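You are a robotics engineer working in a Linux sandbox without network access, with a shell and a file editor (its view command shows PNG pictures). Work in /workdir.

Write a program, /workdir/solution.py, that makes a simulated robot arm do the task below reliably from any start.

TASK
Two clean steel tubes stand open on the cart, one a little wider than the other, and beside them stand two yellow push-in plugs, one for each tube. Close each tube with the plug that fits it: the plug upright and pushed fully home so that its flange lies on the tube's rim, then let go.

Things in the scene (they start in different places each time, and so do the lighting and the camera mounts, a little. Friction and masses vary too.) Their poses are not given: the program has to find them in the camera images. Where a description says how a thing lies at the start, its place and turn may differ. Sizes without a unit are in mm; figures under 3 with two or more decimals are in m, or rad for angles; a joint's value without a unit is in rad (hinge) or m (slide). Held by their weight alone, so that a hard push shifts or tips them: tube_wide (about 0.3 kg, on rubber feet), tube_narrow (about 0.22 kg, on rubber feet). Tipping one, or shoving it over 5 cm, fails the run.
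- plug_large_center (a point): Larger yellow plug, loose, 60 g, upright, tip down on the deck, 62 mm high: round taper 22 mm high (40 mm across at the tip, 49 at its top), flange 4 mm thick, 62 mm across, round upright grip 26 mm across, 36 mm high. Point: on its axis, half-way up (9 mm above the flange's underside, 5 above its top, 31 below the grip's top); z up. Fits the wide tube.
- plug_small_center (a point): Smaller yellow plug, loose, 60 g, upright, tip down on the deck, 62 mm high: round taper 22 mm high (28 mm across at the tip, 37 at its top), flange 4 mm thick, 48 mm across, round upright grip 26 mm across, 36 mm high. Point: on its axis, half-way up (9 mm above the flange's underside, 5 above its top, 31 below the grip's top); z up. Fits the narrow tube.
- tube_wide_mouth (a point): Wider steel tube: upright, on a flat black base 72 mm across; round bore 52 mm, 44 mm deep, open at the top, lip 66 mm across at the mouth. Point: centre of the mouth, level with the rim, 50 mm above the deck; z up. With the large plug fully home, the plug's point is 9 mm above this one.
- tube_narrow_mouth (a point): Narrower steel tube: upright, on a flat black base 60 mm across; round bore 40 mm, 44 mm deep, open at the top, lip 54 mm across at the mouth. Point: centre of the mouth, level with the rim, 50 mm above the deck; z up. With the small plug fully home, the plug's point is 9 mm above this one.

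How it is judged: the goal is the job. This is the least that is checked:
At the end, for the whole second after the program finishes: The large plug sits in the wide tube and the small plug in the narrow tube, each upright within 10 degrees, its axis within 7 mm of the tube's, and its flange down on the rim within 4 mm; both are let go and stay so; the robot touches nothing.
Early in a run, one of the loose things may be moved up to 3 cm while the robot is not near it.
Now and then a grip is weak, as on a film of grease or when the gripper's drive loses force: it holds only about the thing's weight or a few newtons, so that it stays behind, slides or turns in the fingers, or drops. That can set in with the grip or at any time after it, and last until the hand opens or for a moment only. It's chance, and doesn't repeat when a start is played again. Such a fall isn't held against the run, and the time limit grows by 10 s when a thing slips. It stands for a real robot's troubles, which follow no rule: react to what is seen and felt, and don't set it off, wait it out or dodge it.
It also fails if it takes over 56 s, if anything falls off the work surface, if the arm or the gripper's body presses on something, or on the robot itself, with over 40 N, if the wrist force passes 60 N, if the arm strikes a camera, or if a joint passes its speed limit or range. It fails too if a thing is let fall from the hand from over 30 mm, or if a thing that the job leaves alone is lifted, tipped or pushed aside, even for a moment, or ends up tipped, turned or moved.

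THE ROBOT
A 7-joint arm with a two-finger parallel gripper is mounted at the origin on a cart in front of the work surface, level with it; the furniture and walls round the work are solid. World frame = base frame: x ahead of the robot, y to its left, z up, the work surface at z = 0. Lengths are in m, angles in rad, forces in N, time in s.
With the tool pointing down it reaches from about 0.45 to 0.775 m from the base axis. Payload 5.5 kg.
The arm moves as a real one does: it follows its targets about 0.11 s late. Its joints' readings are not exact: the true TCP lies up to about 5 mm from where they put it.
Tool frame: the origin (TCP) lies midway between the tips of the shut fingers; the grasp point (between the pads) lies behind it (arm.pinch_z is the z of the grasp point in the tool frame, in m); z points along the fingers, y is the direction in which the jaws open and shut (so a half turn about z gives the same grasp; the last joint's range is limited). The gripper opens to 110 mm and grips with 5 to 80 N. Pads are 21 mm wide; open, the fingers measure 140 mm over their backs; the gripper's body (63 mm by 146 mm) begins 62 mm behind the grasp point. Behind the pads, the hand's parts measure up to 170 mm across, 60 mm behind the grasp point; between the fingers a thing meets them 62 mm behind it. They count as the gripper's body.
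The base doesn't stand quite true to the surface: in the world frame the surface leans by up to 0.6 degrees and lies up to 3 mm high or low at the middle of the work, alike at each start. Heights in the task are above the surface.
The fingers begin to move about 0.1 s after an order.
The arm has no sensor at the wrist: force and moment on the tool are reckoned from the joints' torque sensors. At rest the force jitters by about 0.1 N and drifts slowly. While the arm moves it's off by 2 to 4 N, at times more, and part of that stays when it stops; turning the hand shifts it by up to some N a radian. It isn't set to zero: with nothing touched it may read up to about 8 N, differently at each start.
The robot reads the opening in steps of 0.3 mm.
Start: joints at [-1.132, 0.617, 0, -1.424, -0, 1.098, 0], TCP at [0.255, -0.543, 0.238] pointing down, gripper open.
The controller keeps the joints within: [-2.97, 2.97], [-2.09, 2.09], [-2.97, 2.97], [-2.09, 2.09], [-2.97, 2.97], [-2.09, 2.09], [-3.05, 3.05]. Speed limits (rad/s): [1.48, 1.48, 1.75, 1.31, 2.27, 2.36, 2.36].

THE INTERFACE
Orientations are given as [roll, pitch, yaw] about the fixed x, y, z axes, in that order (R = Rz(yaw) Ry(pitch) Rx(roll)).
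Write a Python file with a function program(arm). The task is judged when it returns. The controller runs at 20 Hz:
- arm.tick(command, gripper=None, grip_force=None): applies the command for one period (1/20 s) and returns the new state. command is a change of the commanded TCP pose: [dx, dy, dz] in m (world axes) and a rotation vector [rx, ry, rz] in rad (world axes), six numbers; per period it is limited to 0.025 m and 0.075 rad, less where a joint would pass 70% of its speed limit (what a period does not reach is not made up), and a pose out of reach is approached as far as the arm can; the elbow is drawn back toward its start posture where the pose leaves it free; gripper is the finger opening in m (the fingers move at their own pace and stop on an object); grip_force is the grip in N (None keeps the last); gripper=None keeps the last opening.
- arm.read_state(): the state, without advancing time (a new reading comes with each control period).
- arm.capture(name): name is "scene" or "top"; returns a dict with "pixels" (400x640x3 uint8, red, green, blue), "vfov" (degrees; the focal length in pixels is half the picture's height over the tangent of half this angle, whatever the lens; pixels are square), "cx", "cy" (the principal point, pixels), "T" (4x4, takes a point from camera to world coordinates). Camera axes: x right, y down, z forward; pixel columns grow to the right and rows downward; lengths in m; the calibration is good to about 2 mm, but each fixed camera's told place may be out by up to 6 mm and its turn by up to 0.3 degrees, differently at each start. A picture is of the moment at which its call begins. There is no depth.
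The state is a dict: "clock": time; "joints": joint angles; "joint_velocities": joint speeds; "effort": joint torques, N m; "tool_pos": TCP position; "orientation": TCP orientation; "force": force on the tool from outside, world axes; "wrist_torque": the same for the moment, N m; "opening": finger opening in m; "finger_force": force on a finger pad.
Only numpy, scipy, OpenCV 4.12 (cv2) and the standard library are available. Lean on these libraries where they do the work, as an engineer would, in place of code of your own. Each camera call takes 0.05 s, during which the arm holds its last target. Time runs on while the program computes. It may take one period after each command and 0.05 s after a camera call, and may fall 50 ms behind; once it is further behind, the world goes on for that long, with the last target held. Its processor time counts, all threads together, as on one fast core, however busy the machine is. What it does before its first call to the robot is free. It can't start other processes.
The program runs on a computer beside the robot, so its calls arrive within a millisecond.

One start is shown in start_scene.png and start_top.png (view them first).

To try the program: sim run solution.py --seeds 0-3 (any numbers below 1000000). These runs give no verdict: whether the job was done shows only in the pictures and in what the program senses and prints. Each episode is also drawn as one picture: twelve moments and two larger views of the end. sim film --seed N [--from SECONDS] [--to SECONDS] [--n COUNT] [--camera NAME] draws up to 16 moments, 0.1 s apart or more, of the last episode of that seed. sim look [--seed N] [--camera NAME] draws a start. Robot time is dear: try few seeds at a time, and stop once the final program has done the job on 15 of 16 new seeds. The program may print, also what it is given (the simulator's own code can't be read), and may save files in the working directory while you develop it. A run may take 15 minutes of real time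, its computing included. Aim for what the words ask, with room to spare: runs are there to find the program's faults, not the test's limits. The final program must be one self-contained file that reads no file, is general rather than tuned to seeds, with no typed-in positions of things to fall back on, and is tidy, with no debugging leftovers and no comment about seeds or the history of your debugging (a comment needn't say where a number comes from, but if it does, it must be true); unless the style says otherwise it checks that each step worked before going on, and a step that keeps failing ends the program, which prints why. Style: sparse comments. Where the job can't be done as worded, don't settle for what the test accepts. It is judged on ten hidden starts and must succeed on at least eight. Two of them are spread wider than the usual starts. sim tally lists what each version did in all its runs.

View /workdir/start_scene.png

View /workdir/start_top.png

```bash
cd /workdir; ls -la; sim --help; sim run --help; sim look --help; sim film --help; nproc; python3 -c "import cv2,scipy,numpy;print(cv2.__version__)"
```

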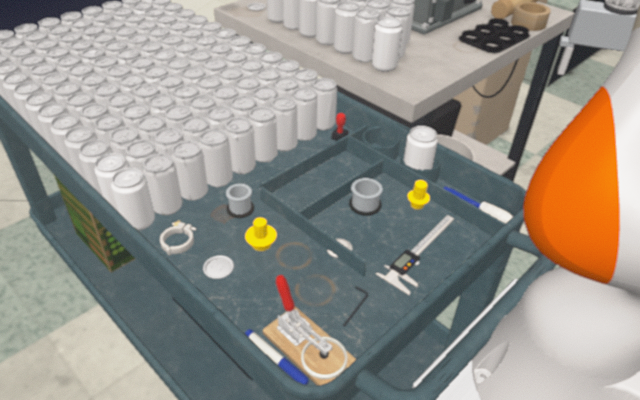

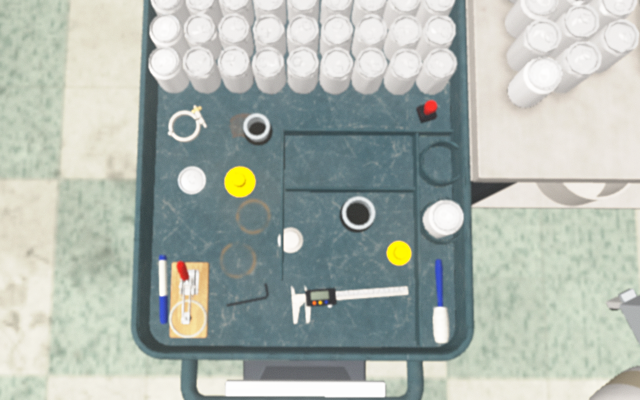

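```text
total 764
drwxr-xr-x  3 agent agent   4096 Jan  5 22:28 .
drwxr-xr-x 23 root  root    4096 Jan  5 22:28 ..
drwxr-xr-x  2 agent agent   4096 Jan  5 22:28 pics
-rw-r--r--  1 agent agent 412405 Jan  1  1970 start_scene.png
-rw-r--r--  1 agent agent 355643 Jan  1  1970 start_top.png
usage: sim [-h] {run,look,film,tally} ...

positional arguments:
  {run,look,film,tally}

options:
  -h, --help            show this help message and exit
usage: sim run [-h] [--seeds SEEDS] [--film] program

positional arguments:
  program

options:
  -h, --help     show this help message and exit
  --seeds SEEDS
  --film
usage: sim look [-h] [--seed SEED] [--camera CAMERA]

options:
  -h, --help       show this help message and exit
  --seed SEED
  --camera CAMERA
usage: sim film [-h] [--seed SEED] [--from START] [--to STOP] [--n N]
                [--camera CAMERA]

options:
  -h, --help       show this help message and exit
  --seed SEED
  --from START
  --to STOP
  --n N
  --camera CAMERA
4
4.12.0
```

```bash
cd /workdir; for s in 1 2 3; do sim look --seed $s --camera top; done; ls pics
cat > cap.py <<'E'
import numpy as np, pickle, time
def program(arm):
    d={n:arm.capture(n) for n in("top","scene")}
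    d['top2']=arm.capture('top')
    d['s']=arm.read_state()
    print(d['s'],arm.pinch_z, [a for a in dir(arm) if not a.startswith('_')])
    for n in("top","scene"): print({k:v for k,v in d[n].items() if k!='pixels'})
    pickle.dump(d,open('data/cap_%d.pkl'%(abs(d['top']['T'][0,3])*1e7),'wb'))
E
mkdir -p data; sim run cap.py --seeds 0-1; ls data pics
```

```text
picture: /workdir/pics/look_1.png
picture: /workdir/pics/look_2.png
picture: /workdir/pics/look_3.png
look_1.png
look_2.png
look_3.png
seed 0: ran (1.45 s)
  peaks (forces smoothed over 0.04 s; joint_speed as a share of its limit): {'wrist_N': 0.02, 'joint_speed': 0.0}
  printed:
    {'clock': 0.15, 'joints': array([-1.13200121e+00,  6.17300013e-01,  1.67352371e-06, -1.42439816e+00,
           -1.06687258e-06,  1.09830225e+00,  2.37652888e-06]), 'joint_velocities': array([-0.00177509,  0.00031666,  0.00072076, -0.00066761,  0.00274502,
            0.00282324, -0.00113511]), 'effort': array([ -0.73156863, -61.42449322,  -1.33778952,  25.65709335,
            -1.27021084,  -0.11500545,  -0.07902869]), 'tool_pos': array([ 0.25492113, -0.54318191,  0.23751089]), 'orientation': array([3.14159263e+00, 1.59223336e-03, 2.00959091e+00]), 'force': array([ 1.67565208,  1.26682082, -2.0195085 ]), 'wrist_torque': array([ 0.23380077, -0.38951374, -0.04832483]), 'finger_force': 0.0, 'opening': 0.110554} -0.0125 ['Unreachable', 'capture', 'pinch_z', 'read_state', 'tick']
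    {'vfov': 33.06702576467202, 'cx': 304.6269795536589, 'cy': 193.11940747945908, 'T': array([[ 0.00264167, -0.98840931,  0.15178952,  0.34446719],
           [-0.99998116, -0.00345196, -0.00507503,  0.03142857],
           [ 0.00554018, -0.15177326, -0.98839981,  1.37490034],
           [ 0.        ,  0.        ,  0.        ,  1.        ]])}
    {'vfov': 41.16723166517314, 'cx': 315.9605479382431, 'cy': 194.65928943654313, 'T': array([[-0.72889039, -0.42917132,  0.53341426, -0.05640703],
           [-0.68448645,  0.47279717, -0.55492444,  0.5836405 ],
           [-0.0140391 , -0.76959392, -0.63837927,  0.75062711],
           [ 0.        ,  0.        ,  0.        ,  1.        ]])}
seed 1: ran (1.45 s)
  peaks (forces smoothed over 0.04 s; joint_speed as a share of its limit): {'wrist_N': 0.02, 'joint_speed': 0.0}
  printed:
    {'clock': 0.15, 'joints': array([-1.13200042e+00,  6.17300340e-01, -3.41258474e-07, -1.42439777e+00,
           -3.56020700e-06,  1.09829907e+00,  1.49804722e-07]), 'joint_velocities': array([-0.00028874, -0.00191705, -0.00145984,  0.00113174, -0.00137182,
            0.00069081,  0.00119776]), 'effort': array([  1.25612245, -60.5037566 ,   0.53312871,  24.15295035,
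            -0.36628115,   0.36668992,   0.06053837]), 'tool_pos': array([ 0.25492041, -0.5431834 ,  0.23751083]), 'orientation': array([-3.14158928e+00,  1.59547342e-03,  2.00959343e+00]), 'force': array([-0.34769536, -2.62381828, -0.58327049]), 'wrist_torque': array([-0.11706678,  0.00630385,  0.0566124 ]), 'finger_force': 0.0, 'opening': 0.110554} -0.0125 ['Unreachable', 'capture', 'pinch_z', 'read_state', 'tick']
    {'vfov': 33.06702576467202, 'cx': 304.6269795536589, 'cy': 193.11940747945908, 'T': array([[-0.0191113 , -0.99166115,  0.12744769,  0.34421388],
           [-0.99978849,  0.01798609, -0.00997392,  0.02072284],
           [ 0.00759847, -0.12761134, -0.99179514,  1.37045443],
           [ 0.        ,  0.        ,  0.        ,  1.        ]])}
    {'vfov': 41.16723166517314, 'cx': 315.9605479382431, 'cy': 194.65928943654313, 'T': array([[-0.69488203, -0.45983691,  0.55289148, -0.04021883],
           [-0.71912043,  0.4419972 , -0.53619426,  0.6020341 ],
           [ 0.00218543, -0.77018731, -0.63781402,  0.75312685],
           [ 0.        ,  0.        ,  0.        ,  1.        ]])}
2 run
data:
cap_3442138.pkl
cap_3444671.pkl

pics:
look_1.png
look_2.png
look_3.png
```

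```bash
cd /workdir; for s in 4 5 6 7 8 9; do sim look --seed $s --camera top; done; python3 -c "
import cv2,numpy as np
im=[cv2.imread(f'pics/look_{i}.png') for i in range(1,10)];print(im[0].shape)
im=[cv2.resize(i,(640,400))[40:380,100:520] for i in im]
cv2.imwrite('m.png',np.vstack([np.hstack(im[i:i+3]) for i in (0,3,6)]))
import pickle
d=pickle.load(open('data/cap_3444671.pkl','rb'))
cv2.imwrite('a.png',cv2.resize(d['top']['pixels'][80:300,180:460,::-1],None,fx=5,fy=5,interpolation=cv2.INTER_CUBIC))
cv2.imwrite('b.png',cv2.resize(d['scene']['pixels'][110:300,180:480,::-1],None,fx=5,fy=5,interpolation=cv2.INTER_CUBIC))
print((d['top']['pixels'].astype(float)-d['top2']['pixels']).std())
"
```

View /workdir/m.png

View /workdir/a.png

View /workdir/b.png

```text
picture: /workdir/pics/look_4.png
picture: /workdir/pics/look_5.png
picture: /workdir/pics/look_6.png
picture: /workdir/pics/look_7.png
picture: /workdir/pics/look_8.png
picture: /workdir/pics/look_9.png
(400, 640, 3)
1.6746084302021544
```

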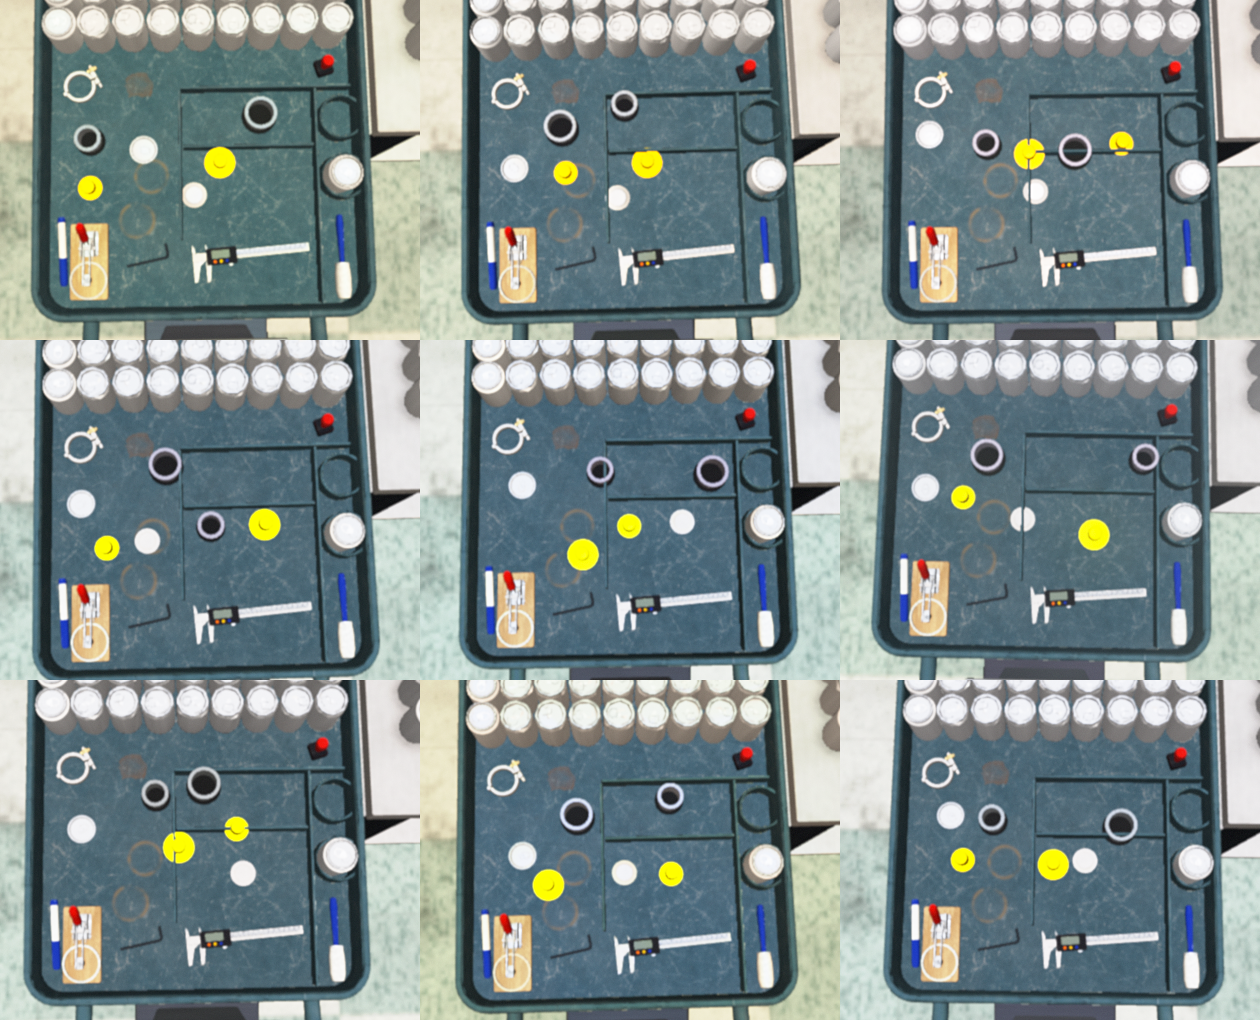

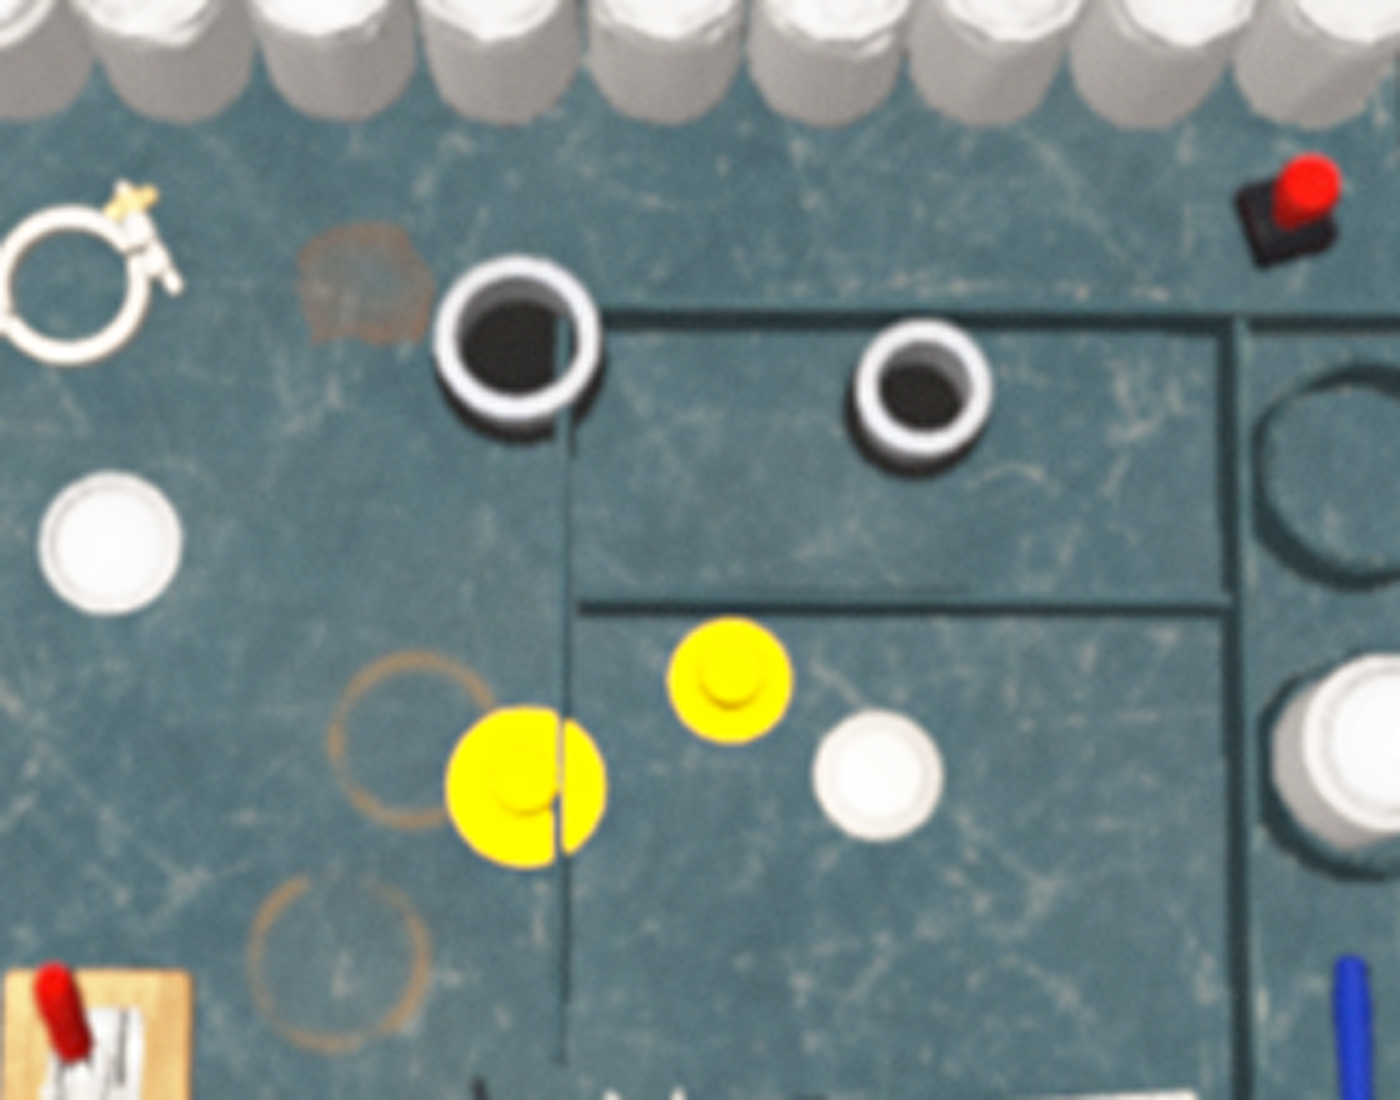

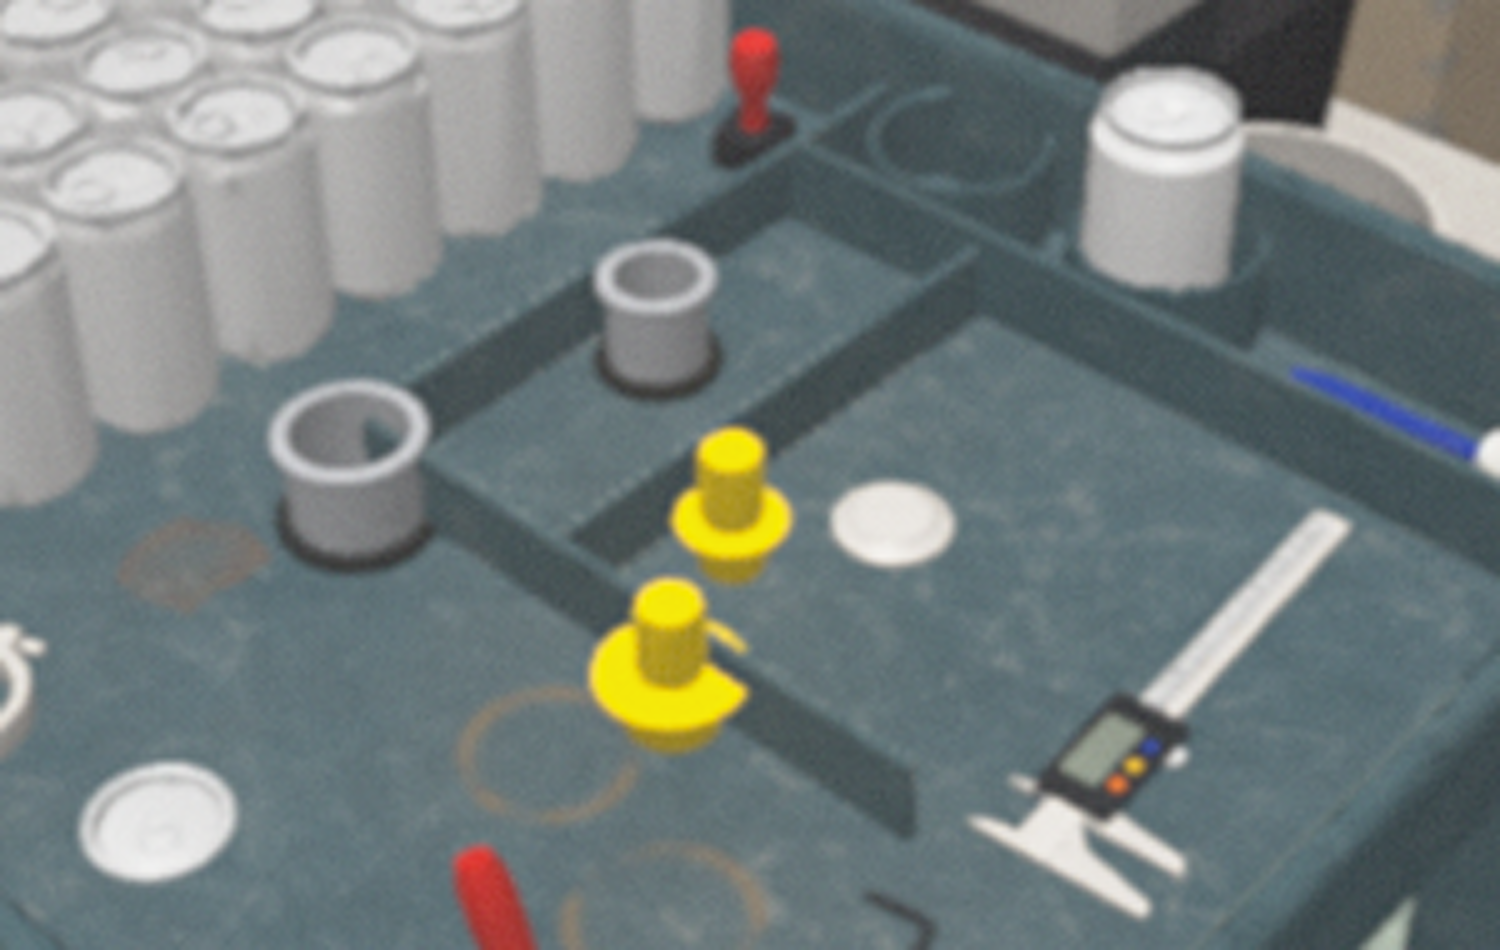

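```bash
cd /workdir; cat > u.py <<'E'
import numpy as np,pickle,cv2
def ray(c,u,v):
    f=200/np.tan(np.radians(c['vfov'])/2); d=c['T'][:3,:3]@np.array([(u-c['cx'])/f,(v-c['cy'])/f,1]); return c['T'][:3,3],d/np.linalg.norm(d)
def tri(a,b):
    A=np.zeros((3,3));B=np.zeros(3)
    for o,d in(a,b):
        M=np.eye(3)-np.outer(d,d);A+=M;B+=M@o
    p=np.linalg.solve(A,B);return p.round(4),np.linalg.norm(np.cross(p-a[0],a[1])).round(4)
E
python3 -c "
from u import *
d=pickle.load(open('data/cap_3444671.pkl','rb'))
for n,a,b in [('wide',(517,338),(350,430)),('narrow',(922,388),(656,275)),('small top',(731,670),(732,450)),('large top',(527,775),(669,602)),('divider',(1238,322),(803,148)),('div end',(562,1060),(912,772)),('can R',(1385,735),(1168,108)),('stamp',(1310,185),(754,45)),('lid',(110,542),(158,820)),('cap',(878,775),(893,518))]:
  print(n,tri(ray(d['top'],180+a[0]/5-.4,80+a[1]/5-.4),ray(d['scene'],180+b[0]/5-.4,110+b[1]/5-.4)))
o,r=ray(d['top'],180+500/5,80+124/5);print('can front',o-r*o[2]/r[2])
o,r=ray(d['scene'],180+352/5,110+55/5)
for z in (.12,.14,.16):print(o+r*(z-o[2])/r[2])
"
cat > cap2.py <<'E'
import numpy as np, pickle
from scipy.spatial.transform import Rotation as Ro
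def program(arm):
    s=arm.read_state(); P=[s['tool_pos'].copy(),Ro.from_euler('xyz',s['orientation'])]
    log=[];shots=[]
    def go(p,R,T,g=None):
        n=int(T*20);dp=np.array(p)-P[0];dr=(R*P[1].inv()).as_rotvec()
        t=np.linspace(0,1,n+1);w=np.diff(10*t**3-15*t**4+6*t**5)
        for k in w: log.append(arm.tick(np.r_[dp*k,dr*k],gripper=g))
        for k in range(12): log.append(arm.tick(np.zeros(6)))
        P[0]=np.array(p);P[1]=R
        s=log[-1];print(s['clock'],(s['tool_pos']-p).round(4),s['orientation'].round(3),s['force'].round(1),s['opening'],s['joints'].round(2))
        shots.append(dict(s=s,top=arm.capture('top'),scene=arm.capture('scene')))
    R=Ro.from_euler('xyz',[np.pi,0,2.4])
    go(P[0],P[1],.1)
    go([.5,-.3,.24],R,1.5)
    go([.56,0.0,.10],R,2,.06)
    go([.56,0.0,.10],R,.5,.0)
    go([.56,0.0,.10],R,.5,.11)
    go([.69,-.05,.10],R,1.5,.026)
    go([.69,-.05,.10],Ro.from_rotvec([0,-.5,0])*R,1.5,.026)
    go([.56,0,.10],Ro.from_rotvec([0,-.6,0])*Ro.from_euler('xyz',[np.pi,0,np.pi]),1.5,.026)
    pickle.dump((log,shots),open('data/hand.pkl','wb'))
E
sim run cap2.py --seeds 0; python3 -c "
from u import *
log,sh=pickle.load(open('data/hand.pkl','rb'))
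cv2.imwrite('m.png',np.vstack([np.hstack([sh[i][c]['pixels'][:,:,::-1] for c in('top','scene')]) for i in (2,5,6,7)]))
cv2.imwrite('a.png',np.hstack([cv2.resize(sh[i]['scene']['pixels'][70:250,270:390,::-1],None,fx=5,fy=5,interpolation=cv2.INTER_CUBIC) for i in (2,3,4)]))
"
```

View /workdir/m.png

View /workdir/a.png

```text
wide (array([0.6397, 0.0655, 0.0422]), np.float64(0.0043))
narrow (array([ 0.6192, -0.0979,  0.043 ]), np.float64(0.0045))
small top (array([ 0.5026, -0.0202,  0.0555]), np.float64(0.0047))
large top (array([0.4613, 0.0602, 0.0536]), np.float64(0.0044))
divider (array([ 0.6481, -0.2288,  0.0332]), np.float64(0.0058))
div end (array([0.3511, 0.0467, 0.0288]), np.float64(0.0038))
can R (array([ 0.4703, -0.264 ,  0.1157]), np.float64(0.0059))
stamp (array([ 0.7003, -0.2536,  0.058 ]), np.float64(0.0043))
lid (array([ 0.563 ,  0.2344, -0.0024]), np.float64(0.0042))
cap (array([ 0.4666, -0.082 , -0.0005]), np.float64(0.0045))
can front [0.74366609 0.07674641 0.        ]
[ 0.75536491 -0.05394266  0.12      ]
[ 0.72962    -0.03372205  0.14      ]
[ 0.70387509 -0.01350144  0.16      ]
seed 0: ran (16.0 s)
  peaks (forces smoothed over 0.04 s; joint_speed as a share of its limit): {'wrist_N': 2.12, 'joint_speed': 0.5}
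  printed:
    0.7 [-0. -0.  0.] [-3.142e+00  2.000e-03  2.010e+00] [ 1.6  1.2 -2. ] 0.110554 [-1.13  0.62 -0.   -1.42  0.    1.1  -0.  ]
    2.9 [-0.  0. -0.] [-3.142 -0.     2.4  ] [-3.   2.2 -4.2] 0.110554 [-0.61  0.58  0.1  -1.48 -0.06  1.08  0.25]
    5.6 [-0.  0. -0.] [-3.142 -0.     2.4  ] [-2.7  1.  -3.2] 0.06012 [-0.04  0.74  0.05 -1.64 -0.05  0.77  0.78]
    6.8 [-0.  0. -0.] [-3.142 -0.     2.4  ] [-2.7  1.1 -3.1] 0.000334 [-0.02  0.74  0.03 -1.64 -0.03  0.77  0.77]
    8.0 [ 0.  0. -0.] [3.142 0.    2.4  ] [-2.6  1.2 -3.2] 0.109886 [-0.02  0.74  0.02 -1.64 -0.02  0.77  0.76]
    10.2 [-0.  0. -0.] [-3.142 -0.     2.4  ] [-2.2  0.7 -2.7] 0.026052 [-0.08  0.99  0.01 -1.13 -0.01  1.02  0.67]
    12.4 [-0.  0. -0.] [2.788 0.361 2.335] [-1.2  1.8 -4.1] 0.026052 [-0.13  0.79  0.06 -1.65  0.02  0.2   0.62]
    14.6 [ 0.0084 -0.     -0.0006] [-3.142  0.595 -3.142] [-4.8 -0.6 -5.3] 0.026052 [ 0.08  0.63 -0.1  -2.09 -0.25 -0.18  0.28]
seed 0 drawn, picture: /workdir/pics/film_3_0.png
1 run
```

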